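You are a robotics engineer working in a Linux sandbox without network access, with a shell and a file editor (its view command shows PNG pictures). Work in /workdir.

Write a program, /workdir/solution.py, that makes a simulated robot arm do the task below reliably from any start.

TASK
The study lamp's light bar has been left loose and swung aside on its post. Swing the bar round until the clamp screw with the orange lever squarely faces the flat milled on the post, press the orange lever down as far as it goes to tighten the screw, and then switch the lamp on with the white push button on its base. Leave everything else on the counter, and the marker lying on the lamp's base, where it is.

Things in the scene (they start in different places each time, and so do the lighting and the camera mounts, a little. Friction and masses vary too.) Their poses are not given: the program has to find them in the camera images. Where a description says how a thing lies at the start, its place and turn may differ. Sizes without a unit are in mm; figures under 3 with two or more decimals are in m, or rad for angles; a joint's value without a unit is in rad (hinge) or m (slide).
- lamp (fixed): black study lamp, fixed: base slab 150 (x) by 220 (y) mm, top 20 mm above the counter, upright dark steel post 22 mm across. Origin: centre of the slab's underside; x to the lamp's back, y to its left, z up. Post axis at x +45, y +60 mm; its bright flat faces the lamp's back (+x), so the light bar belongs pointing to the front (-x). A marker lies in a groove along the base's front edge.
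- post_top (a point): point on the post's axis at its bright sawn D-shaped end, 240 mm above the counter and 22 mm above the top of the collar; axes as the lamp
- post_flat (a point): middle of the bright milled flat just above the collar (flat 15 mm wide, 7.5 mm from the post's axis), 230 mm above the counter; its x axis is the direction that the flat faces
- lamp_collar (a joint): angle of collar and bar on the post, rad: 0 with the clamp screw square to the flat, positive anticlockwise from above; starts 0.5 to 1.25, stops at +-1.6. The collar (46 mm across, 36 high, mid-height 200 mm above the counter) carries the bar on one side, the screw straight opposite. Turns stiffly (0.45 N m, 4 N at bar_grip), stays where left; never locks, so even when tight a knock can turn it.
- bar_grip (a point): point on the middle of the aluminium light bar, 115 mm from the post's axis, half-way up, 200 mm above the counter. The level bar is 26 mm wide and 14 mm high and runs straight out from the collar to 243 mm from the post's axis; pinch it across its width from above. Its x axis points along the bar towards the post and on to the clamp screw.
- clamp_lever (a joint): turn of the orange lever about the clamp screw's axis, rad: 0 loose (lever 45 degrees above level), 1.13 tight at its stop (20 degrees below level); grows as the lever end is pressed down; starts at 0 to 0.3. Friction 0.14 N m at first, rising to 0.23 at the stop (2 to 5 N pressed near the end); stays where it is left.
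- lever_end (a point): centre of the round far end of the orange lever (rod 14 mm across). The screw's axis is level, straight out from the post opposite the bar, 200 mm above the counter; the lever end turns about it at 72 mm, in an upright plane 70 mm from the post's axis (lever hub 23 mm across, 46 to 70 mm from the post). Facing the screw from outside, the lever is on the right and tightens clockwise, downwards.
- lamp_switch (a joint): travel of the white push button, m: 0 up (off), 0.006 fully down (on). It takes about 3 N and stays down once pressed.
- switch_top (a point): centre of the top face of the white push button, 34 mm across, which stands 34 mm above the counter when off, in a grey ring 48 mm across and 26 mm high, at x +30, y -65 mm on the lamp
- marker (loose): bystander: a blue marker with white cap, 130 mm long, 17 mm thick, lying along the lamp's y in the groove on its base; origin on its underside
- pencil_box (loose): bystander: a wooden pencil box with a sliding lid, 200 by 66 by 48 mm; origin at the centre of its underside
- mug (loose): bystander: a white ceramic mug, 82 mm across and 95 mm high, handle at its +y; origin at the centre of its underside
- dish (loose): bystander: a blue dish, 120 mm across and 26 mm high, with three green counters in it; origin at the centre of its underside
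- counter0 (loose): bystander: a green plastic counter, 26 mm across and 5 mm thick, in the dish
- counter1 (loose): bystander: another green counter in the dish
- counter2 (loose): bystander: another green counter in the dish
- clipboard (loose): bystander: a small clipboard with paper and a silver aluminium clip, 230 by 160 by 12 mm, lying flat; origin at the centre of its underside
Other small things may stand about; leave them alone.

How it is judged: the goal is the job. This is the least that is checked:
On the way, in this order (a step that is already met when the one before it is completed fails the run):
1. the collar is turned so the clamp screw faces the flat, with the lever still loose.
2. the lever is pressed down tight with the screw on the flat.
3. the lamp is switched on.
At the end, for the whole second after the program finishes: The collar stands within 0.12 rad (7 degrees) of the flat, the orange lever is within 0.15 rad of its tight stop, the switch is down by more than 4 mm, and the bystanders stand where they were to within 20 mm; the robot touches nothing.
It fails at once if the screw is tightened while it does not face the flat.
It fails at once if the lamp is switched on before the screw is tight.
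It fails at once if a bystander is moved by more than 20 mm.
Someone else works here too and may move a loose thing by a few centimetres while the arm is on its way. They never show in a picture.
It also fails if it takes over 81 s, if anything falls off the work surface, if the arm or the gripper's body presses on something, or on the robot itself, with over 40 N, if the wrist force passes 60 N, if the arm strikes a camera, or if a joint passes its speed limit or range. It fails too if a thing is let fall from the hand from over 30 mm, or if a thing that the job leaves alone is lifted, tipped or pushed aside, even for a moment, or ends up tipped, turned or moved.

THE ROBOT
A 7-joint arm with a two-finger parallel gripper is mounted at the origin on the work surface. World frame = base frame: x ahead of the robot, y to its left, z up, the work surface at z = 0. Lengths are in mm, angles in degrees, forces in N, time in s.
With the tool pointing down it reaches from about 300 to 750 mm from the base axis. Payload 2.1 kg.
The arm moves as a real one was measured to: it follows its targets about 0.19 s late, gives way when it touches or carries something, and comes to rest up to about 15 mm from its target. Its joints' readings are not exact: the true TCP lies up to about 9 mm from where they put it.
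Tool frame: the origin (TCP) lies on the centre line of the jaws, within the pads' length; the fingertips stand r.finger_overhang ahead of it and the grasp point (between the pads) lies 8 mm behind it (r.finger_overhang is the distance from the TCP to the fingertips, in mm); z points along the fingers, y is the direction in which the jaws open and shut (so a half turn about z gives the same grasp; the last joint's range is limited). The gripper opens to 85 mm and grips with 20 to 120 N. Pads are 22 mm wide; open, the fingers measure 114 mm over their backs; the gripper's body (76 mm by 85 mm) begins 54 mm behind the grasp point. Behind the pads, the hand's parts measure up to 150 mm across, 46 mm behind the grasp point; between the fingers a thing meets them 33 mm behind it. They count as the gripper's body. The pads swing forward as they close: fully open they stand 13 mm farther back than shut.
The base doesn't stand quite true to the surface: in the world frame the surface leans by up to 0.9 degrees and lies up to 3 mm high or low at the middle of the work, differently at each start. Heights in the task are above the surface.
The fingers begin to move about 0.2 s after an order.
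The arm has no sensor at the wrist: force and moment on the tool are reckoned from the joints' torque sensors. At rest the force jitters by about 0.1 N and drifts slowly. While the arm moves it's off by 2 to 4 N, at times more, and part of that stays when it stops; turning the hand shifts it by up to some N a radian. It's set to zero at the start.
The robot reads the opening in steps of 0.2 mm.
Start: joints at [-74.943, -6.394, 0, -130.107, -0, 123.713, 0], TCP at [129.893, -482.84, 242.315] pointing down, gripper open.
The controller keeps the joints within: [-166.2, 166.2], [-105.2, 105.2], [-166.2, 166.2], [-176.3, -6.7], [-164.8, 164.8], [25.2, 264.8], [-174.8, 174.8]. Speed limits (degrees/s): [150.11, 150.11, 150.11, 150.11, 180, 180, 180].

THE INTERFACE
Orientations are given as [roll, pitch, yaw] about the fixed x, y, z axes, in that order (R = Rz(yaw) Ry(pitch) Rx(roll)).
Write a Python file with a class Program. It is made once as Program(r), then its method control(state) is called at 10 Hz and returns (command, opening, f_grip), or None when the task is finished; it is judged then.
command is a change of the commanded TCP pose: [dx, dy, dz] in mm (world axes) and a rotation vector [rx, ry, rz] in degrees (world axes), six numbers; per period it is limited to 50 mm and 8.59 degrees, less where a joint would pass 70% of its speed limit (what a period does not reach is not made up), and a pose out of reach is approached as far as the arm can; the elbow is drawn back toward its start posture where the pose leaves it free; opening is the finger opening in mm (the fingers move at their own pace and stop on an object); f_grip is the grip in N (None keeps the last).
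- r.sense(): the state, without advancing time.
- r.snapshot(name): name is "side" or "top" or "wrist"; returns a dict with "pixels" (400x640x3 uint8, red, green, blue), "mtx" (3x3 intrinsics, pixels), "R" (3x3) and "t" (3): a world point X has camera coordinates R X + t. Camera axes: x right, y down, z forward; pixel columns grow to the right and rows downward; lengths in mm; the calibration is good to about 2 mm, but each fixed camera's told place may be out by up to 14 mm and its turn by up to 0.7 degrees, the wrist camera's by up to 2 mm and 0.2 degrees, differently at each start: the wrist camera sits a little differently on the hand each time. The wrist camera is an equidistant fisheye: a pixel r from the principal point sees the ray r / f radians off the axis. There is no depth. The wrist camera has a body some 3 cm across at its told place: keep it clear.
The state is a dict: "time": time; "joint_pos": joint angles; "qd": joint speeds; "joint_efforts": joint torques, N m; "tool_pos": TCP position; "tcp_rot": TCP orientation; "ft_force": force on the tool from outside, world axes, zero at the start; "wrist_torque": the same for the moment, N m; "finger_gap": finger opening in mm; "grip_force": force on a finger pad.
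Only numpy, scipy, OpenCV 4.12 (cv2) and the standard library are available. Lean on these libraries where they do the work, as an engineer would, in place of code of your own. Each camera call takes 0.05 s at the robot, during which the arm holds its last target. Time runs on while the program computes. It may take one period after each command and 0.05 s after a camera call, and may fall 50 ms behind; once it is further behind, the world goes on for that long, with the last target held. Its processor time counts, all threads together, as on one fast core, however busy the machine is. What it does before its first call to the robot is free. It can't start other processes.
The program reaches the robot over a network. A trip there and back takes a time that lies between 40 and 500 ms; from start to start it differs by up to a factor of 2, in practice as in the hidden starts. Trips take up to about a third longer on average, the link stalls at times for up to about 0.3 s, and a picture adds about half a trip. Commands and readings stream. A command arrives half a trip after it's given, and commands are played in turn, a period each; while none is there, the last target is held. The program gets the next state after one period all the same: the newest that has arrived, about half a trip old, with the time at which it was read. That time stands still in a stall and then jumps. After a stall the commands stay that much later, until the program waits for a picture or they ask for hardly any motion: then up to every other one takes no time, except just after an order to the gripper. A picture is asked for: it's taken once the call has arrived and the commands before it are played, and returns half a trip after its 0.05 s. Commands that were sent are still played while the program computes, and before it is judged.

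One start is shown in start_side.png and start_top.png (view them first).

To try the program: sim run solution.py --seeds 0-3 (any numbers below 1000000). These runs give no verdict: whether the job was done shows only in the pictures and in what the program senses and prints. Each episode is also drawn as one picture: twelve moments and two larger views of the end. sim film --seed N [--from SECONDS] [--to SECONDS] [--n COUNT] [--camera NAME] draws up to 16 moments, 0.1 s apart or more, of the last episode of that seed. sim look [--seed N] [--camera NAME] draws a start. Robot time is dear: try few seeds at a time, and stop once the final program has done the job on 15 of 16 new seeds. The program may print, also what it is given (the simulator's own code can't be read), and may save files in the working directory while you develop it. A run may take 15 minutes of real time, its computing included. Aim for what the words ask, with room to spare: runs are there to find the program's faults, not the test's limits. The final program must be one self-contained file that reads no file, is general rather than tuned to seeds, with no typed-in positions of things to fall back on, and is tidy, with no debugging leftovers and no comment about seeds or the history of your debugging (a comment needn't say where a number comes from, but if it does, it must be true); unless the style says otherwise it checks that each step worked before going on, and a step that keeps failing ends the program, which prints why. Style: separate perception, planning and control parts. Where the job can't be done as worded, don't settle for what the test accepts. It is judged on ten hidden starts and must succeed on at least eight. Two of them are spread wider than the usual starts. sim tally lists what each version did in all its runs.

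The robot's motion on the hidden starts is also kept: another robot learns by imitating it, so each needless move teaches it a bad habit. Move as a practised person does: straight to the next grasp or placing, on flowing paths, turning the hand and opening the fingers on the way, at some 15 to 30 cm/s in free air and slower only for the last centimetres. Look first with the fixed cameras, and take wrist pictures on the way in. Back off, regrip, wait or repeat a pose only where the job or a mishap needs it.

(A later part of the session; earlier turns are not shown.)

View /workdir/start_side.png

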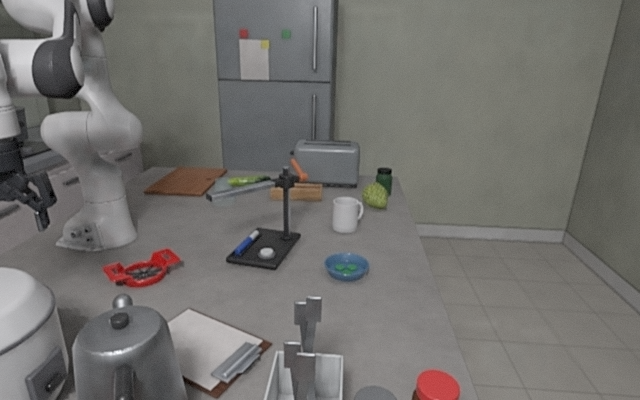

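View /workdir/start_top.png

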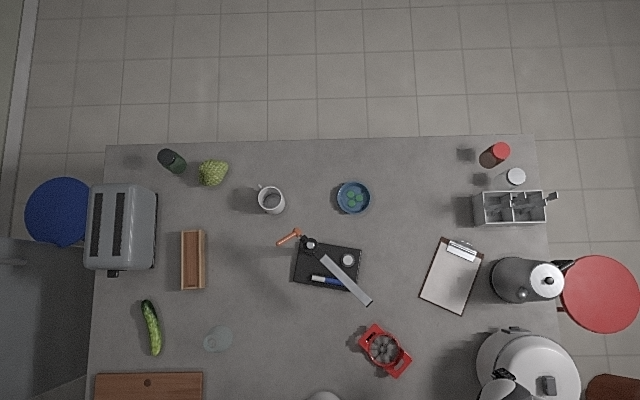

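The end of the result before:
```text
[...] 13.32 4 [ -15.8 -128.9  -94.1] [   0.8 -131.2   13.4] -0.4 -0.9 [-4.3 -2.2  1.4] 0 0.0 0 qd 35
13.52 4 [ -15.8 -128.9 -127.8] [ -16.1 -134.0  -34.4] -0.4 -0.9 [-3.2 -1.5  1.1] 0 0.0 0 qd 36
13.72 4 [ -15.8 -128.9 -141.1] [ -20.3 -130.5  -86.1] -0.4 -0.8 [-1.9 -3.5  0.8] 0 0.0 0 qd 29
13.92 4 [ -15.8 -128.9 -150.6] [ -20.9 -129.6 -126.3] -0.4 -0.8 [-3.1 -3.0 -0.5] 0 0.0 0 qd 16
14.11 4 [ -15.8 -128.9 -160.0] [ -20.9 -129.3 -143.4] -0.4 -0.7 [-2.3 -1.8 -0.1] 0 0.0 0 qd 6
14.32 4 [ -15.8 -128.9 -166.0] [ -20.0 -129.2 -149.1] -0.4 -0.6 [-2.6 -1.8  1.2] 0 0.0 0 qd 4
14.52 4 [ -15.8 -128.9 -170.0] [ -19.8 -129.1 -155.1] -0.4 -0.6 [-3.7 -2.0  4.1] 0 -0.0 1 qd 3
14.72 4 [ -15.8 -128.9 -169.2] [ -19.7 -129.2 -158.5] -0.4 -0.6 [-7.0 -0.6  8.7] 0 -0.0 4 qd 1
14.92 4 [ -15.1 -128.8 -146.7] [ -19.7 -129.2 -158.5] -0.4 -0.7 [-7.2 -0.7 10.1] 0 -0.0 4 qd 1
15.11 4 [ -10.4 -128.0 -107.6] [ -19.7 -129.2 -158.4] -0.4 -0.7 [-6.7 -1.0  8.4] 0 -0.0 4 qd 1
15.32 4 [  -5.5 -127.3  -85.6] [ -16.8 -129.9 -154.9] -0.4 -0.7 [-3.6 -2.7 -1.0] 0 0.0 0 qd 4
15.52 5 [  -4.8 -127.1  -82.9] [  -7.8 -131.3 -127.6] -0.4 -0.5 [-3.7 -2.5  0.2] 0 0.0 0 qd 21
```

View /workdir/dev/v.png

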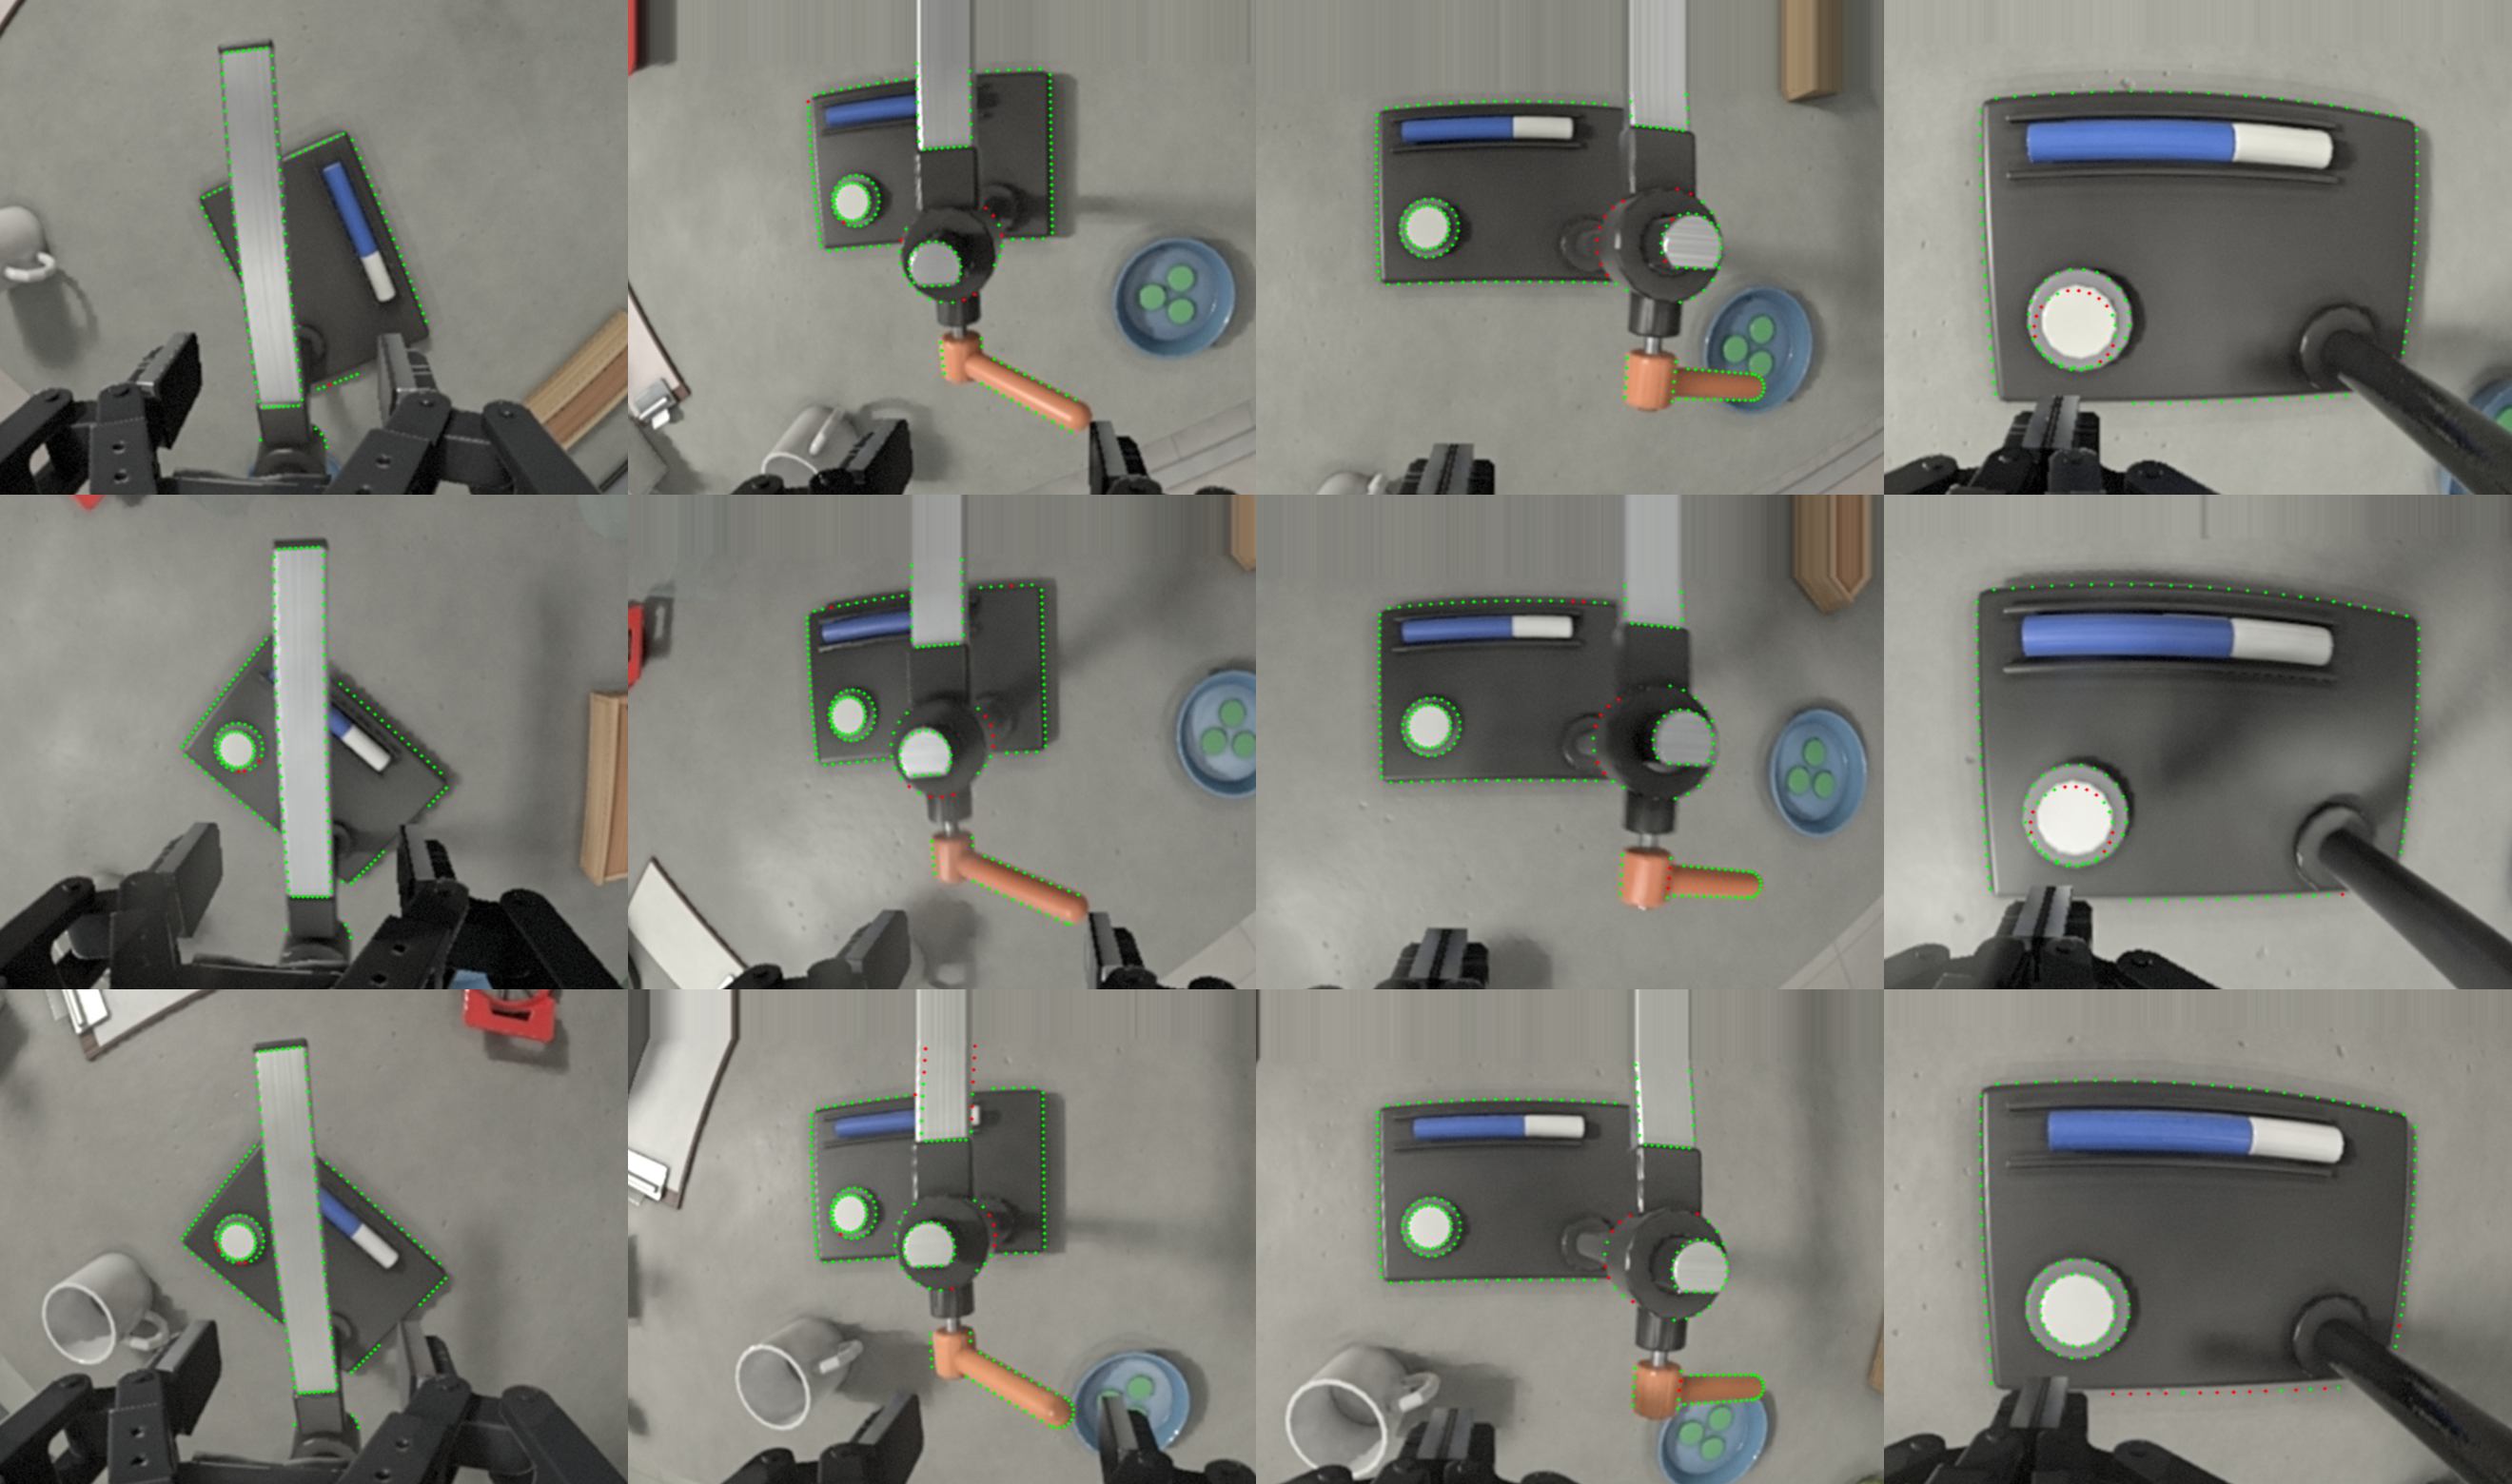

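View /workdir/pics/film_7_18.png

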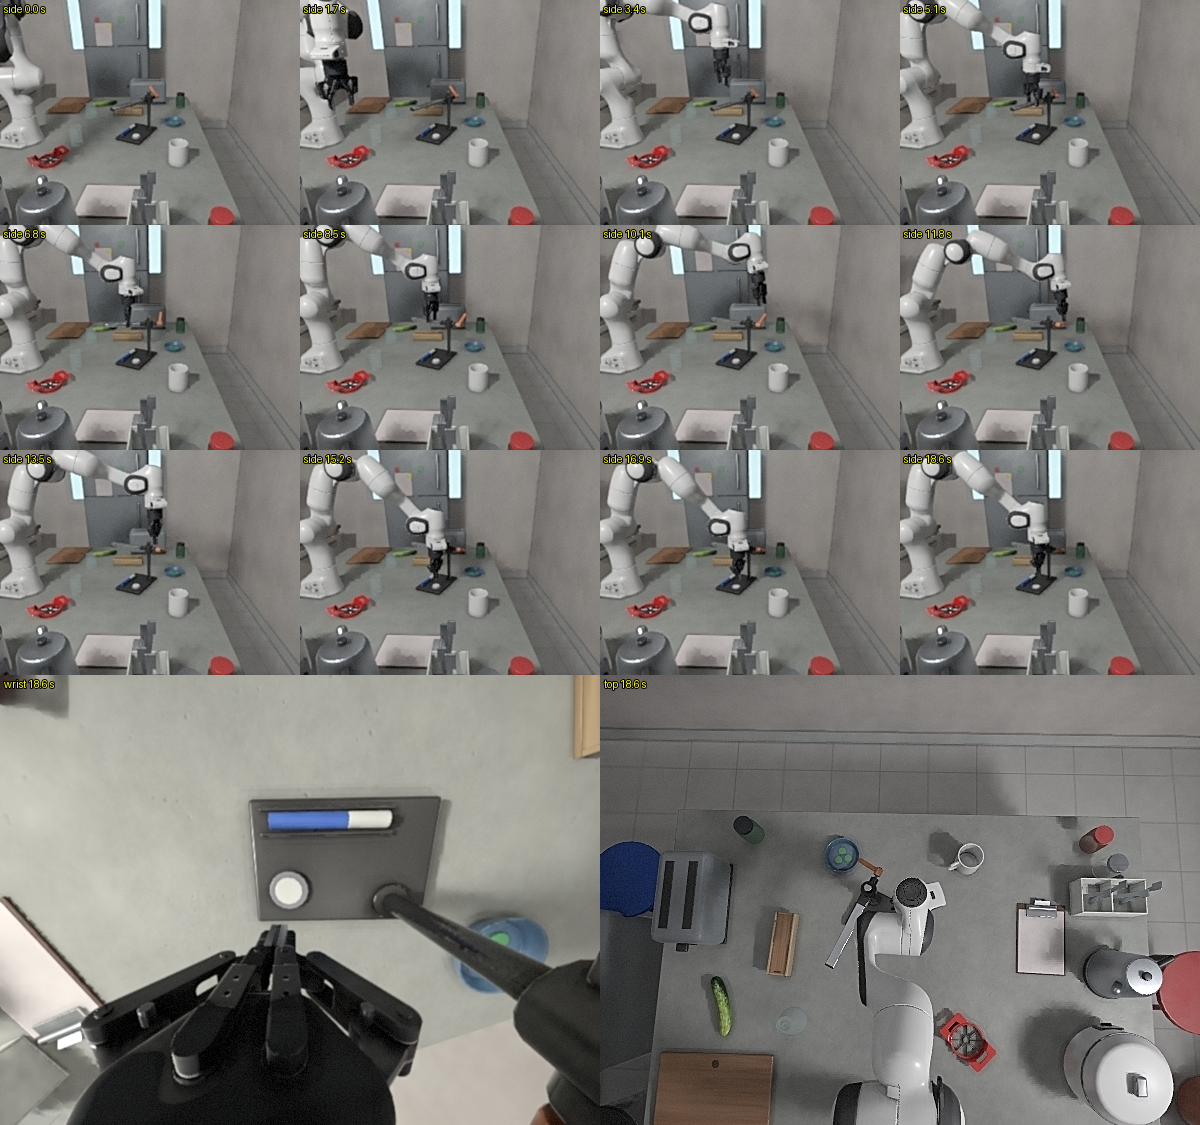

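```bash
cd /workdir; export OPENBLAS_NUM_THREADS=1; PYTHONPATH=dev python3 - <<'E'
from ed import *
rep("from collections import namedtuple\n","from collections import namedtuple\nfrom itertools import product\n")
between("def best_candidate","    outline, _, normals",'''def search(view, lamp, blur, **changes):
    """Try every combination of the changes and keep the lamp whose outline has most contrast."""
    values = product(*(getattr(lamp, name) + steps for name, steps in changes.items()))
    candidates = [lamp._replace(**dict(zip(changes, value))) for value in values]
''')
between("def locate_from_above","def confirmed",'''def span(half_width, count):
    return np.linspace(-half_width, half_width, count)


def locate_from_above(view):
    """Find the lamp in the fixed top camera's picture."""
    lamp = find_bar(view, find_slab(view))
    lamp = search(view, lamp, 1.5, x=span(20.0, 9), y=span(20.0, 9), collar=span(0.05, 3))
    spread = Lamp(x=8.0, y=8.0, z=2.0, tilt_x=0.01, tilt_y=0.01, yaw=0.08,
                  collar=0.1, lever=0.08, switch=0.01)
    return fit_lamp(view, lamp, spread, (4.0, 3.0, 2.0))


def fit_close_up(view, expected, spread, start):
    """Fit a wrist picture. Fine searches free the fit from shadows and from neighbouring edges."""
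    lamp = fit_lamp(view, expected, spread, (7.0, 4.0), start).lamp
    lamp = search(view, lamp, 1.5, collar=span(0.08, 17))
    lamp = search(view, lamp._replace(switch=expected.switch), 1.5,
                  tilt_x=span(0.03, 11), tilt_y=span(0.03, 11))
    return fit_lamp(view, expected, spread, (3.0, 2.0), lamp)


def locate_from_wrist(view, lamp):
    """Find the lamp in a wrist picture, when its place is only known to a few centimetres."""
    lamp = search(view, lamp._replace(tilt_x=0.0, tilt_y=0.0), 5.0,
                  x=span(45.0, 19), y=span(45.0, 19))
    spread = Lamp(x=8.0, y=8.0, z=6.0, tilt_x=0.01, tilt_y=0.01, yaw=0.03,
                  collar=0.08, lever=0.05, switch=0.01)
    return fit_close_up(view, lamp, spread, lamp)


def track_from_wrist(view, lamp, moved):
    """Update a well-known lamp after the named joint has been moved."""
    spread = Lamp(x=3.0, y=3.0, z=1.0, tilt_x=0.008, tilt_y=0.008, yaw=0.015,
                  collar=0.05, lever=0.1, switch=0.01)
    changes = {"collar": span(0.5, 51),
               "lever": np.linspace(0.0, LEVER_STOP, 30) - lamp.lever,
               "switch": np.linspace(0.0, BUTTON_TRAVEL, 3) - lamp.switch}[moved]
    start = search(view, lamp, 4.0, x=span(8.0, 9), y=span(8.0, 9))
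    start = search(view, start, 3.0, **{moved: changes})
    return fit_close_up(view, lamp, spread._replace(**{moved: np.ptp(changes)}), start)


''')
rep('''    def press_lever(self, start, lamp, overtravel):
        """Follow the lever's arc, so that the fingertips do not drag the collar round."""
        angles = np.linspace(min(lamp.lever, LEVER_STOP) - 0.15, LEVER_STOP, 60)
        stroke = np.array([self.lever_pose(lamp, angle) for angle in angles])
        above = level_with(stroke[0], (start + stroke[0]) / 2.0)
        return timed((curve(start, above, stroke[0]), NEAR_SPEED), (stroke, NEAR_SPEED),
                     (curve(stroke[-1], raised(stroke[-1], -overtravel)), NEAR_SPEED),
                     end_speed=PRESS_SPEED)
''','''    def press_lever(self, start, lamp, shortfall):
        """Follow the lever's arc, so that the fingertips do not drag the collar round.

        The shortfall is how far, sideways, the arm rests from its target; it is made up for.
        """
        angles = np.linspace(min(lamp.lever, LEVER_STOP) - 0.12, LEVER_STOP, 60)
        stroke = np.array([self.lever_pose(lamp, angle) for angle in angles])
        stroke[:, :2] += np.clip(shortfall, -MAX_SHORTFALL, MAX_SHORTFALL)
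        above = level_with(stroke[0], (start + stroke[0]) / 2.0)
        return timed((curve(start, above, stroke[0]), FREE_SPEED), (stroke, NEAR_SPEED),
                     (curve(stroke[-1], raised(stroke[-1], -LEVER_OVERTRAVEL)), TOUCH_SPEED),
                     end_speed=PRESS_SPEED)
''')
rep("def press_button(self, start, lamp, overtravel)","def press_button(self, start, lamp)")
rep("-BUTTON_TRAVEL - overtravel)), 0.7 * NEAR_SPEED)","-BUTTON_TRAVEL - BUTTON_OVERTRAVEL)), TOUCH_SPEED)")
rep("FREE_SPEED, SWING_SPEED, NEAR_SPEED, PRESS_SPEED = 280.0, 170.0, 70.0, 20.0","FREE_SPEED, SWING_SPEED, NEAR_SPEED, TOUCH_SPEED, PRESS_SPEED = 280.0, 170.0, 70.0, 50.0, 20.0")
rep("UPRIGHT_REACH, MAX_LEAN = 700.0, 0.4\n","""LEVER_OVERTRAVEL, BUTTON_OVERTRAVEL = 14.0, 8.0  # aimed past the stops, as the arm gives way
MAX_SHORTFALL = 8.0
UPRIGHT_REACH, MAX_LEAN = 700.0, 0.4  # beyond this reach the hand leans outwards
""")
between("    @staticmethod\n    def lift(","def collar_in_hand","\n")
rep("SWING_TOLERANCE, COLLAR_TOLERANCE, LEVER_TOLERANCE = 0.025, 0.06, 0.1","SWING_TOLERANCE, COLLAR_TOLERANCE, LEVER_TOLERANCE, BUTTON_TOLERANCE = 0.03, 0.06, 0.07, 2.0")
rep("""            if self.upward_force - unloaded > 2.0 * force:
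                return False""","""            if self.upward_force - unloaded > 2.0 * force:
                return True""")
between("    def look(self",None,'''    def look(self, camera, parts, locate, *known):
        """Update the lamp from a picture in which the named parts must be recognised."""
        for _ in range(ATTEMPTS):
            shot = self.robot.snapshot(camera)
            finger_gap = self.robot.sense()["finger_gap"] if camera == "wrist" else None
            sighting = locate(View(shot, finger_gap), *known)
            if confirmed(sighting, *parts):
                self.lamp, self.arm.state = sighting.lamp, self.robot.sense()
                return
        raise StepFailed(f"the {camera} camera cannot make out the lamp's {' and '.join(parts)}")

    def screw_faces_flat(self):
        return abs(self.lamp.collar) < COLLAR_TOLERANCE

    def job(self):
        self.look("top", ("slab", "lever"), locate_from_above)
        yield from self.align_collar()
        yield from self.tighten_screw()
        yield from self.switch_on()
        print(f"Done: collar {np.degrees(self.lamp.collar):+.1f} degrees from the flat, "
              f"lever at {self.lamp.lever:.2f} rad, button down {self.lamp.switch:.1f} mm.")

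    def align_collar(self):
        """Swing the bar to the lamp's front; the hand ends above the lever."""
        arm, planner = self.arm, self.planner
        for _ in range(ATTEMPTS):
            arm.opening = OPEN_GAP
            yield from arm.follow(planner.over_bar(arm.pose, self.lamp))
            self.look("wrist", ("slab", "bar"), locate_from_wrist, self.lamp)
            yield from arm.follow(planner.onto_bar(arm.pose, self.lamp), shut_after=0.85)
            if (yield from arm.hold_until(arm.holds_bar, 2.0)):
                yield from self.swing_bar()
                yield from self.approach_lever()
                if self.screw_faces_flat():
                    return
        raise StepFailed(f"the screw stays {np.degrees(self.lamp.collar):.0f} degrees off the flat")

    def swing_bar(self):
        """Carry the pinched bar round until the arm's readings put it at the front, and let go."""
        arm = self.arm
        remaining = self.lamp.collar + np.copysign(SWING_LEAD, self.lamp.collar)
        for _ in range(ATTEMPTS):
            yield from arm.follow(self.planner.swing(arm.pose, self.lamp, -remaining))
            yield from arm.settle()
            remaining = collar_in_hand(self.lamp, arm.position)
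            if abs(remaining) < SWING_TOLERANCE:
                break
        self.lamp = self.lamp._replace(collar=remaining)
        arm.opening = OPEN_GAP
        yield from arm.hold_until(lambda: not arm.holds_bar(), FINGER_DELAY)

    def approach_lever(self):
        arm = self.arm
        yield from arm.follow(self.planner.over_lever(arm.pose, self.lamp), shut_after=0.5)
        self.look("wrist", ("slab", "lever"), track_from_wrist, self.lamp, "collar")

    def tighten_screw(self):
        """Press the lever until its stop is felt, then see that it is down and the collar true."""
        arm, planner = self.arm, self.planner
        tight = False
        for attempt in range(ATTEMPTS):
            if not self.screw_faces_flat():
                yield from self.align_collar()
            elif attempt > 0:
                yield from self.approach_lever()
            felt = tight or (yield from arm.press(
                planner.press_lever(arm.pose, self.lamp, arm.shortfall), LEVER_FORCE))
            yield from arm.follow(planner.past_screw(arm.pose, self.lamp))
            self.look("wrist", ("slab", "lever"), track_from_wrist, self.lamp, "lever")
            tight = felt and self.lamp.lever > LEVER_STOP - LEVER_TOLERANCE
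            if tight and self.screw_faces_flat():
                return
        raise StepFailed("the collar keeps turning off the flat" if tight
                         else "the lever does not reach its stop")

    def switch_on(self):
        """Press the button until its stop is felt, then see that it stays down."""
        arm, planner = self.arm, self.planner
        for _ in range(ATTEMPTS):
            felt = yield from arm.press(planner.press_button(arm.pose, self.lamp), BUTTON_FORCE)
            yield from arm.follow(planner.off_button(arm.pose, self.lamp))
            self.look("wrist", ("slab", "button"), track_from_wrist, self.lamp, "switch")
            if felt and self.lamp.switch > BUTTON_TRAVEL - BUTTON_TOLERANCE:
                return
        raise StepFailed("the button does not stay down")
''')
rep('''    def follow(self, poses):
        for pose in poses:
            yield self.step_to(pose)
''','''    def follow(self, poses, shut_after=np.inf):
        """Play a path, shutting the fingers once the given share of it is done."""
        for count, pose in enumerate(poses, start=1):
            if count >= shut_after * len(poses):
                self.opening = SHUT_GAP
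            yield self.step_to(pose)
''')
rep('''    def is_still(self):
        return np.abs(self.state["qd"]).max() < 4.0
''','''    def is_still(self):
        return np.abs(self.state["qd"]).max() < STILL_JOINT_SPEED

    def settle(self):
        """Wait for the readings, which come late, to show the last move and its end."""
        yield from self.hold_until(lambda: not self.is_still(), 0.9)
        yield from self.hold_until(self.is_still, 1.5)
''')
rep('''    @property
    def upward_force''','''    @property
    def shortfall(self):
        return self.pose[:2] - self.position[:2]

    @property
    def upward_force''')
rep("def press(self, poses, force, extra_depth)","def press(self, poses, force)")
rep("np.arange(0.0, extra_depth,","np.arange(0.0, MAX_CREEP,")
rep("ATTEMPTS = 3\n","MAX_CREEP = 24.0\nFINGER_DELAY = 0.2\nSTILL_JOINT_SPEED = 6.0  # degrees/s\nATTEMPTS = 3\n")
rep('''        corner = raised(level_with(touch, start), -20.0)
        return timed((curve(start, corner, raised(touch, 90.0), near), FREE_SPEED),''','''        drop = start[2] - near[2]
        return timed((curve(start, raised(near, 0.9 * drop), raised(near, 0.4 * drop), near),
                      FREE_SPEED),''')
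save()
E
python3 dev/replay.py r_66557 r_83026 r_36751 r_20143
seq 24 119 | while read s; do p=$(sim look --seed $s --camera top | awk '{print $2}'); mv $p dev/looks/top_$s.png; done
cat > dev/t2.py <<'E'
import sys,pickle,glob,time; sys.path[:0]=['dev','.']
import solution as M; from viz import *
S=pickle.load(open('dev/data/r_83026.pkl','rb'))['shots']; A=[];ims=[]
for k in range(120):
    sh=dict(S[0]); sh['pixels']=cv2.imread(f'dev/looks/top_{k}.png')[...,::-1].copy()
    t=time.process_time(); v=M.View(sh); s=M.locate_from_above(v); t=time.process_time()-t; l=s.lamp
    b=l.to_world(0,M.BUTTON_TOP)
    A.append([*l,np.hypot(*l._replace(collar=0).to_world(1,M.ROD_END)[:2]),l.yaw-np.arctan2(b[1],b[0]),l.yaw+l.collar,t])
    if min(s.support.get(p,0) for p in('slab','bar','lever','post'))<.85: print(k,fmt(s)); ims.append(draw(M,sh,v,s.lamp,3,(480,400)))
A=np.array(A); print(A.min(0),A.argmin(0),A.max(0),A.argmax(0),sep='\n')
if ims: cv2.imwrite('dev/v2.png',tile(ims,4))
E
python3 dev/t2.py
```

```text
r_66557
644.0 105.1 199.0 tilt 0.47 -0.50 yaw -25.34 col 70.16 lev 0.203 sw -0.0 | bar 0.99 butt 1.00 coll 0.83 hub 1.00 leve 1.00 post 1.00 ring 1.00 slab 1.00
652.9 97.4 192.6 tilt -0.57 0.26 yaw -25.17 col 70.02 lev 0.194 sw -0.0 | bar 0.89 coll 1.00 slab 1.00
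647.9 89.7 204.0 tilt -0.53 -1.35 yaw -25.09 col -0.15 lev 0.169 sw -0.0 | bar 1.00 butt 1.00 coll 0.68 hub 1.00 leve 1.00 post 1.00 ring 1.00 slab 0.97
644.8 87.5 201.9 tilt -0.47 -1.41 yaw -25.45 col 0.32 lev 1.155 sw 0.0 | bar 1.00 butt 1.00 coll 0.45 hub 1.00 leve 1.00 post 0.90 ring 1.00 slab 1.00
642.1 91.4 198.6 tilt -0.24 -1.46 yaw -24.84 col 0.34 lev 1.153 sw 6.2 | butt 1.00 ring 1.00 slab 0.99
r_83026
619.6 82.7 199.7 tilt 0.71 -0.56 yaw -38.36 col 42.30 lev 0.190 sw -0.0 | bar 0.96 butt 1.00 coll 0.84 hub 1.00 leve 1.00 post 1.00 ring 1.00 slab 0.96
616.6 60.8 198.5 tilt -0.13 -0.60 yaw -38.92 col 42.07 lev 0.192 sw -0.0 | bar 1.00 butt 1.00 coll 1.00 ring 0.88 slab 1.00
616.0 57.1 198.3 tilt -0.28 -0.99 yaw -39.09 col -0.35 lev 0.205 sw -0.0 | bar 1.00 butt 1.00 coll 0.60 hub 1.00 leve 1.00 post 1.00 ring 1.00 slab 0.96
611.2 56.8 197.8 tilt -0.15 -1.05 yaw -39.04 col -0.26 lev 1.157 sw -0.0 | bar 1.00 butt 1.00 coll 0.64 hub 0.70 leve 1.00 post 1.00 ring 1.00 slab 0.97
610.6 61.2 196.1 tilt 0.07 -1.04 yaw -38.56 col -0.10 lev 1.157 sw 4.8 | butt 1.00 ring 1.00 slab 0.98
r_36751
564.9 -41.5 201.0 tilt -0.73 0.03 yaw 7.81 col 46.27 lev 0.087 sw -0.0 | bar 1.00 butt 1.00 coll 0.95 hub 1.00 leve 1.00 post 1.00 ring 0.88 slab 1.00
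568.4 -38.8 197.8 tilt -1.24 -0.60 yaw 8.00 col 46.00 lev 0.084 sw -0.0 | bar 1.00 butt 1.00 coll 1.00 ring 0.83 slab 1.00
571.2 -40.0 198.7 tilt -1.37 -0.95 yaw 7.91 col 0.70 lev 0.008 sw -0.0 | bar 1.00 butt 1.00 coll 0.71 hub 1.00 leve 1.00 post 1.00 ring 0.96 slab 1.00
568.8 -40.2 198.0 tilt -1.41 -1.00 yaw 7.71 col 0.95 lev 1.149 sw -0.0 | bar 1.00 butt 1.00 coll 0.56 hub 0.80 leve 1.00 post 1.00 ring 1.00 slab 1.00
567.9 -39.0 197.9 tilt -0.44 -0.70 yaw 7.62 col 0.95 lev 1.147 sw 7.3 | butt 1.00 ring 1.00 slab 0.87
r_20143
627.8 -70.4 200.8 tilt 0.56 0.10 yaw -19.86 col 64.06 lev 0.238 sw -0.0 | bar 0.95 butt 1.00 coll 0.80 hub 1.00 leve 1.00 post 1.00 ring 1.00 slab 0.95
622.7 -79.3 198.8 tilt -0.56 0.02 yaw -18.99 col 63.50 lev 0.230 sw -0.0 | bar 0.96 butt 1.00 coll 1.00 ring 1.00 slab 0.98
624.5 -82.5 201.6 tilt -0.45 -0.35 yaw -19.12 col -0.56 lev 0.249 sw -0.0 | bar 1.00 butt 1.00 coll 0.74 hub 1.00 leve 1.00 post 1.00 ring 1.00 slab 1.00
622.2 -83.9 203.9 tilt 0.28 -0.01 yaw -18.62 col -0.32 lev 1.196 sw -0.0 | bar 1.00 butt 1.00 coll 0.71 hub 0.70 leve 1.00 post 1.00 ring 1.00 slab 1.00
622.0 -84.8 204.3 tilt 0.42 -0.05 yaw -18.75 col 0.11 lev 0.290 sw 0.0 | bar 1.00 butt 1.00 coll 0.53 hub 0.86 leve 0.00 post 0.90 ring 1.00 slab 1.00
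50 588.4 224.9 201.9 tilt -0.56 -0.48 yaw 23.69 col 37.83 lev 0.130 sw -0.0 | bar 1.00 butt 1.00 coll 0.89 hub 1.00 leve 0.82 post 1.00 ring 1.00 slab 1.00
[ 479.581 -158.743  198.312   -0.021   -0.026   -0.722    0.491    0.025   -0.     521.212   -0.661    0.068    0.159]
[ 81 108  62  91  26  47 115  59 108  81  19  19  11]
[715.297 246.991 201.953   0.035   0.012   0.831   1.244   0.297   0.    797.666   0.909   1.837   0.247]
[ 62  13  33  36  37  85   6  30  36 109  60  60  72]
```

```bash
cd /workdir; export OPENBLAS_NUM_THREADS=1; PYTHONPATH=dev python3 - <<'E'
from ed import *
rep("""    spread = Lamp(x=8.0, y=8.0, z=6.0, tilt_x=0.01, tilt_y=0.01, yaw=0.03,
                  collar=0.08, lever=0.05, switch=0.01)
    return fit_close_up(view, lamp, spread, lamp)""","""    spread = Lamp(x=8.0, y=8.0, z=6.0, tilt_x=0.015, tilt_y=0.015, yaw=0.03,
                  collar=0.08, lever=0.05, switch=0.01)
    start = fit_lamp(view, lamp, spread._replace(z=1.0), (9.0,)).lamp
    start = search(view, start, 2.5, x=span(9.0, 7), y=span(9.0, 7), z=span(12.0, 7))
    return fit_close_up(view, lamp, spread, start)""")
save()
E
cat > dev/stress.py <<'E'
import sys,pickle,glob,time; sys.path[:0]=['dev','.']
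import solution as M; from viz import *
from multiprocessing import Pool
def job(f):
    d=pickle.load(open(f,'rb')); rg=np.random.default_rng(0); out=[]
    for i,sh in enumerate(d['shots'][:5]):
        if i==0 or (i==4 and '20143' in f): continue
        v=M.View(sh,sh['state']['finger_gap']); p=np.array(sh['prior'])
        run=lambda l: M.locate_from_wrist(v,l) if i==1 else M.track_from_wrist(v,l,['collar','lever','switch'][i-2])
        t=time.process_time(); s0=run(M.Lamp(*p)); t=time.process_time()-t; r=np.array(s0.lamp); E=[]
        for k in range(16):
            q=r.copy(); q[7:]=p[7:]
            q+=rg.uniform(-1,1,9)*([35,35,9,0,0,.03,.03,0,0] if i==1 else [6,6,3,.008,.008,.015,.08 if i==2 else .05,0,0])
            E.append(np.abs(np.array(run(M.Lamp(*q)).lamp)-r)*[1,1,1,57,57,57,57,1,1])
        out.append('%s %d %.2fs %s'%(f[9:-4],i,t,np.max(E,0).round(2)))
    return out
for o in Pool(4).map(job,sorted(glob.glob('dev/data/r_*')) if len(sys.argv)<2 else ['dev/data/%s.pkl'%a for a in sys.argv[1:]]): print('\n'.join(o))
E
python3 dev/stress.py;python3 dev/replay.py r_66557
```

```text
r_20143 1 0.17s [3.8  3.98 1.26 0.54 0.39 2.51 1.06 0.   0.  ]
r_20143 2 0.10s [0.23 0.51 1.74 0.15 0.15 0.26 0.38 0.02 0.  ]
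r_20143 3 0.09s [0.52 1.01 3.65 0.68 0.5  0.85 0.84 0.03 0.  ]
r_36751 1 0.16s [0.07 0.11 0.28 0.02 0.09 0.13 0.13 0.   0.  ]
r_36751 2 0.09s [0.2  0.19 1.06 0.04 0.11 0.19 2.68 0.08 0.  ]
r_36751 3 0.09s [0.27 0.8  2.21 0.37 0.16 0.26 0.32 0.02 0.  ]
r_36751 4 0.08s [2.23 2.09 4.75 0.66 0.51 0.99 2.49 0.   3.11]
r_66557 1 0.16s [0.89 1.16 6.45 1.37 1.04 0.54 0.68 0.   0.  ]
r_66557 2 0.10s [0.17 0.57 1.83 0.14 0.14 0.25 0.33 0.03 0.  ]
r_66557 3 0.09s [0.6  1.08 3.13 0.49 0.18 0.24 0.37 0.03 0.  ]
r_66557 4 0.08s [1.53 1.33 2.04 0.4  0.5  0.21 2.49 0.   2.16]
r_83026 1 0.15s [0.09 0.11 0.34 0.14 0.14 0.26 0.24 0.   0.  ]
r_83026 2 0.10s [0.48 0.32 1.78 0.22 0.29 0.39 0.43 0.02 0.  ]
r_83026 3 0.09s [0.24 0.49 2.08 0.28 0.15 0.34 0.32 0.03 0.  ]
r_83026 4 0.07s [1.47 1.28 1.6  0.43 0.49 0.26 2.49 0.   1.35]
r_66557
644.0 105.1 199.0 tilt 0.47 -0.50 yaw -25.34 col 70.16 lev 0.203 sw -0.0 | bar 0.99 butt 1.00 coll 0.83 hub 1.00 leve 1.00 post 1.00 ring 1.00 slab 1.00
646.7 92.3 199.0 tilt -0.59 -0.72 yaw -25.06 col 69.95 lev 0.194 sw -0.0 | bar 1.00 coll 1.00 slab 1.00
647.9 89.7 204.0 tilt -0.53 -1.35 yaw -25.09 col -0.15 lev 0.169 sw -0.0 | bar 1.00 butt 1.00 coll 0.68 hub 1.00 leve 1.00 post 1.00 ring 1.00 slab 0.97
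644.8 87.5 201.9 tilt -0.47 -1.41 yaw -25.45 col 0.32 lev 1.155 sw 0.0 | bar 1.00 butt 1.00 coll 0.45 hub 1.00 leve 1.00 post 0.90 ring 1.00 slab 1.00
642.1 91.4 198.6 tilt -0.24 -1.46 yaw -24.84 col 0.34 lev 1.153 sw 6.2 | butt 1.00 ring 1.00 slab 0.99
```

```bash
cd /workdir; export OPENBLAS_NUM_THREADS=1; PYTHONPATH=dev python3 - <<'E'
from ed import *
rep("spine = np.linspace(-(BAR_ROOT + 4.0) * X, -(BAR_TIP - 4.0) * X, 30) + BAR_HALF_HEIGHT * Z",
    '"""The bar\'s top face, sampled closest near the post, where most views see it."""\n    spine = BAR_HALF_HEIGHT * Z - np.geomspace(BAR_ROOT + 3.0, BAR_TIP - 4.0, 44)[:, None] * X')
rep('edge("bar", COLLAR, BRIGHT, 0.8, across','edge("bar", COLLAR, BRIGHT, 0.6, across')
rep("np.linspace(-Y, Y, 8)","np.linspace(-Y, Y, 14)")
rep("collar=span(0.08, 17))","collar=span(0.08, 17), lever=span(0.1, 7))")
rep("def fit_lamp(view, expected, spread, reaches, start=None):","def fit_lamp(view, expected, spread, reaches, start=None, ignore=\"\"):")
rep("        targets = pixels + offsets","        found &= outline.part != ignore\n        targets = pixels + offsets")
rep("""    return fit_close_up(view, lamp, spread._replace(**{moved: np.ptp(changes)}), start)
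""","""    spread = spread._replace(**{moved: np.ptp(changes)})
    sighting = fit_close_up(view, lamp, spread, start)
    if moved == "switch":  # the button's short travel is read against its own ring alone
        sighting = fit_lamp(view, lamp, spread, (2.0, 2.0), sighting.lamp, ignore="slab")
    return sighting
""")
rep('("slab", "button"), track','("ring", "button"), track')
save()
E
python3 dev/stress.py;python3 dev/replay.py r_66557 r_83026 r_36751 r_20143
```

```text
r_20143 1 0.15s [0.04 0.07 0.14 0.07 0.07 0.15 0.16 0.   0.  ]
r_20143 2 0.12s [0.09 0.36 1.44 0.16 0.19 0.29 0.33 0.01 0.  ]
r_20143 3 0.09s [0.51 1.12 3.52 0.68 0.65 0.84 0.48 0.04 0.  ]
r_36751 1 0.26s [0.08 0.04 0.16 0.03 0.07 0.14 0.13 0.   0.  ]
r_36751 2 0.17s [0.14 0.29 0.92 0.04 0.16 0.19 0.31 0.01 0.  ]
r_36751 3 0.09s [0.11 0.44 1.27 0.2  0.18 0.29 0.32 0.02 0.  ]
r_36751 4 0.10s [3.21 1.72 2.83 0.55 0.38 1.45 2.49 0.   0.68]
r_66557 1 0.14s [1.01 1.21 3.67 1.55 1.04 0.51 0.7  0.   0.  ]
r_66557 2 0.12s [0.07 0.43 1.5  0.12 0.14 0.22 0.25 0.02 0.  ]
r_66557 3 0.10s [0.09 0.59 1.68 0.26 0.14 0.22 0.26 0.02 0.  ]
r_66557 4 0.12s [2.62 2.28 2.8  0.57 0.37 1.41 2.49 0.   0.65]
r_83026 1 0.16s [0.05 0.1  0.16 0.1  0.07 0.13 0.14 0.   0.  ]
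r_83026 2 0.11s [0.39 0.29 1.63 0.23 0.24 0.46 0.55 0.02 0.  ]
r_83026 3 0.08s [0.11 0.45 1.34 0.25 0.19 0.31 0.39 0.02 0.  ]
r_83026 4 0.09s [2.26 2.14 2.5  0.55 0.45 1.27 2.49 0.   0.97]
r_66557
644.5 105.4 198.1 tilt 0.55 -0.57 yaw -25.64 col 70.44 lev 0.194 sw -0.0 | bar 0.98 butt 1.00 coll 0.83 hub 1.00 leve 1.00 post 1.00 ring 1.00 slab 1.00
647.0 93.6 202.9 tilt -1.16 -0.57 yaw -25.33 col 70.13 lev 0.194 sw -0.0 | bar 1.00 coll 1.00 slab 1.00
647.9 89.7 204.0 tilt -0.54 -1.34 yaw -25.08 col -0.11 lev 0.165 sw -0.0 | bar 1.00 butt 1.00 coll 0.68 hub 1.00 leve 1.00 post 1.00 ring 1.00 slab 0.97
644.7 87.5 202.1 tilt -0.44 -1.46 yaw -25.52 col 0.45 lev 1.159 sw 0.0 | bar 1.00 butt 1.00 coll 0.55 hub 1.00 leve 1.00 post 0.90 ring 1.00 slab 1.00
643.9 89.9 201.4 tilt -0.08 -1.41 yaw -25.83 col 0.34 lev 1.153 sw 8.3 | butt 1.00 ring 1.00 slab 0.63
r_83026
619.7 82.6 199.0 tilt 0.70 -0.59 yaw -38.49 col 42.41 lev 0.197 sw -0.0 | bar 0.97 butt 1.00 coll 0.95 hub 1.00 leve 1.00 post 1.00 ring 1.00 slab 0.94
616.5 60.8 198.5 tilt -0.24 -0.70 yaw -39.01 col 42.19 lev 0.192 sw -0.0 | bar 1.00 butt 1.00 coll 1.00 ring 0.83 slab 1.00
616.0 57.1 198.2 tilt -0.26 -1.00 yaw -39.10 col -0.42 lev 0.209 sw -0.0 | bar 1.00 butt 1.00 coll 0.65 hub 1.00 leve 1.00 post 1.00 ring 0.96 slab 0.97
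611.1 56.8 197.9 tilt -0.08 -1.02 yaw -38.93 col -0.36 lev 1.156 sw -0.0 | bar 1.00 butt 1.00 coll 0.73 hub 0.70 leve 1.00 post 1.00 ring 1.00 slab 0.98
611.8 59.6 197.7 tilt 0.02 -1.16 yaw -39.48 col -0.10 lev 1.157 sw 7.3 | butt 1.00 ring 1.00 slab 0.69
r_36751
564.6 -41.5 201.6 tilt -0.72 0.08 yaw 8.15 col 45.94 lev 0.082 sw -0.0 | bar 1.00 butt 1.00 coll 0.95 hub 1.00 leve 1.00 post 1.00 ring 0.88 slab 1.00
568.1 -38.5 197.9 tilt -1.41 -0.75 yaw 7.86 col 46.30 lev 0.084 sw -0.0 | bar 1.00 butt 1.00 coll 1.00 ring 0.83 slab 1.00
570.9 -40.0 199.3 tilt -1.33 -0.88 yaw 8.09 col 0.52 lev 0.006 sw -0.0 | bar 1.00 butt 1.00 coll 0.76 hub 1.00 leve 1.00 post 1.00 ring 0.96 slab 1.00
568.7 -40.6 198.5 tilt -1.29 -1.02 yaw 7.77 col 0.91 lev 1.150 sw -0.0 | bar 1.00 butt 1.00 coll 0.61 hub 0.80 leve 1.00 post 1.00 ring 1.00 slab 1.00
567.5 -37.5 197.6 tilt -0.98 -0.85 yaw 7.48 col 0.95 lev 1.147 sw 7.4 | butt 1.00 ring 1.00 slab 0.81
r_20143
627.7 -70.6 201.0 tilt 0.61 0.11 yaw -19.92 col 64.05 lev 0.242 sw -0.0 | bar 0.95 butt 1.00 coll 0.80 hub 1.00 leve 1.00 post 1.00 ring 1.00 slab 0.96
622.6 -79.2 198.7 tilt -0.62 0.02 yaw -19.01 col 63.58 lev 0.230 sw -0.0 | bar 0.97 butt 1.00 coll 1.00 ring 1.00 slab 0.98
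624.4 -82.4 201.8 tilt -0.43 -0.33 yaw -19.05 col -0.60 lev 0.250 sw -0.0 | bar 1.00 butt 1.00 coll 0.74 hub 1.00 leve 1.00 post 1.00 ring 1.00 slab 1.00
622.6 -84.0 203.6 tilt 0.27 0.12 yaw -18.63 col -0.15 lev 1.194 sw -0.0 | bar 1.00 butt 1.00 coll 0.53 hub 0.80 leve 0.94 post 0.80 ring 1.00 slab 1.00
622.6 -85.0 205.0 tilt 0.27 -0.18 yaw -19.19 col 0.21 lev 0.289 sw 2.6 | bar 1.00 butt 1.00 coll 0.65 hub 0.86 leve 0.00 post 0.65 ring 1.00 slab 0.99
```

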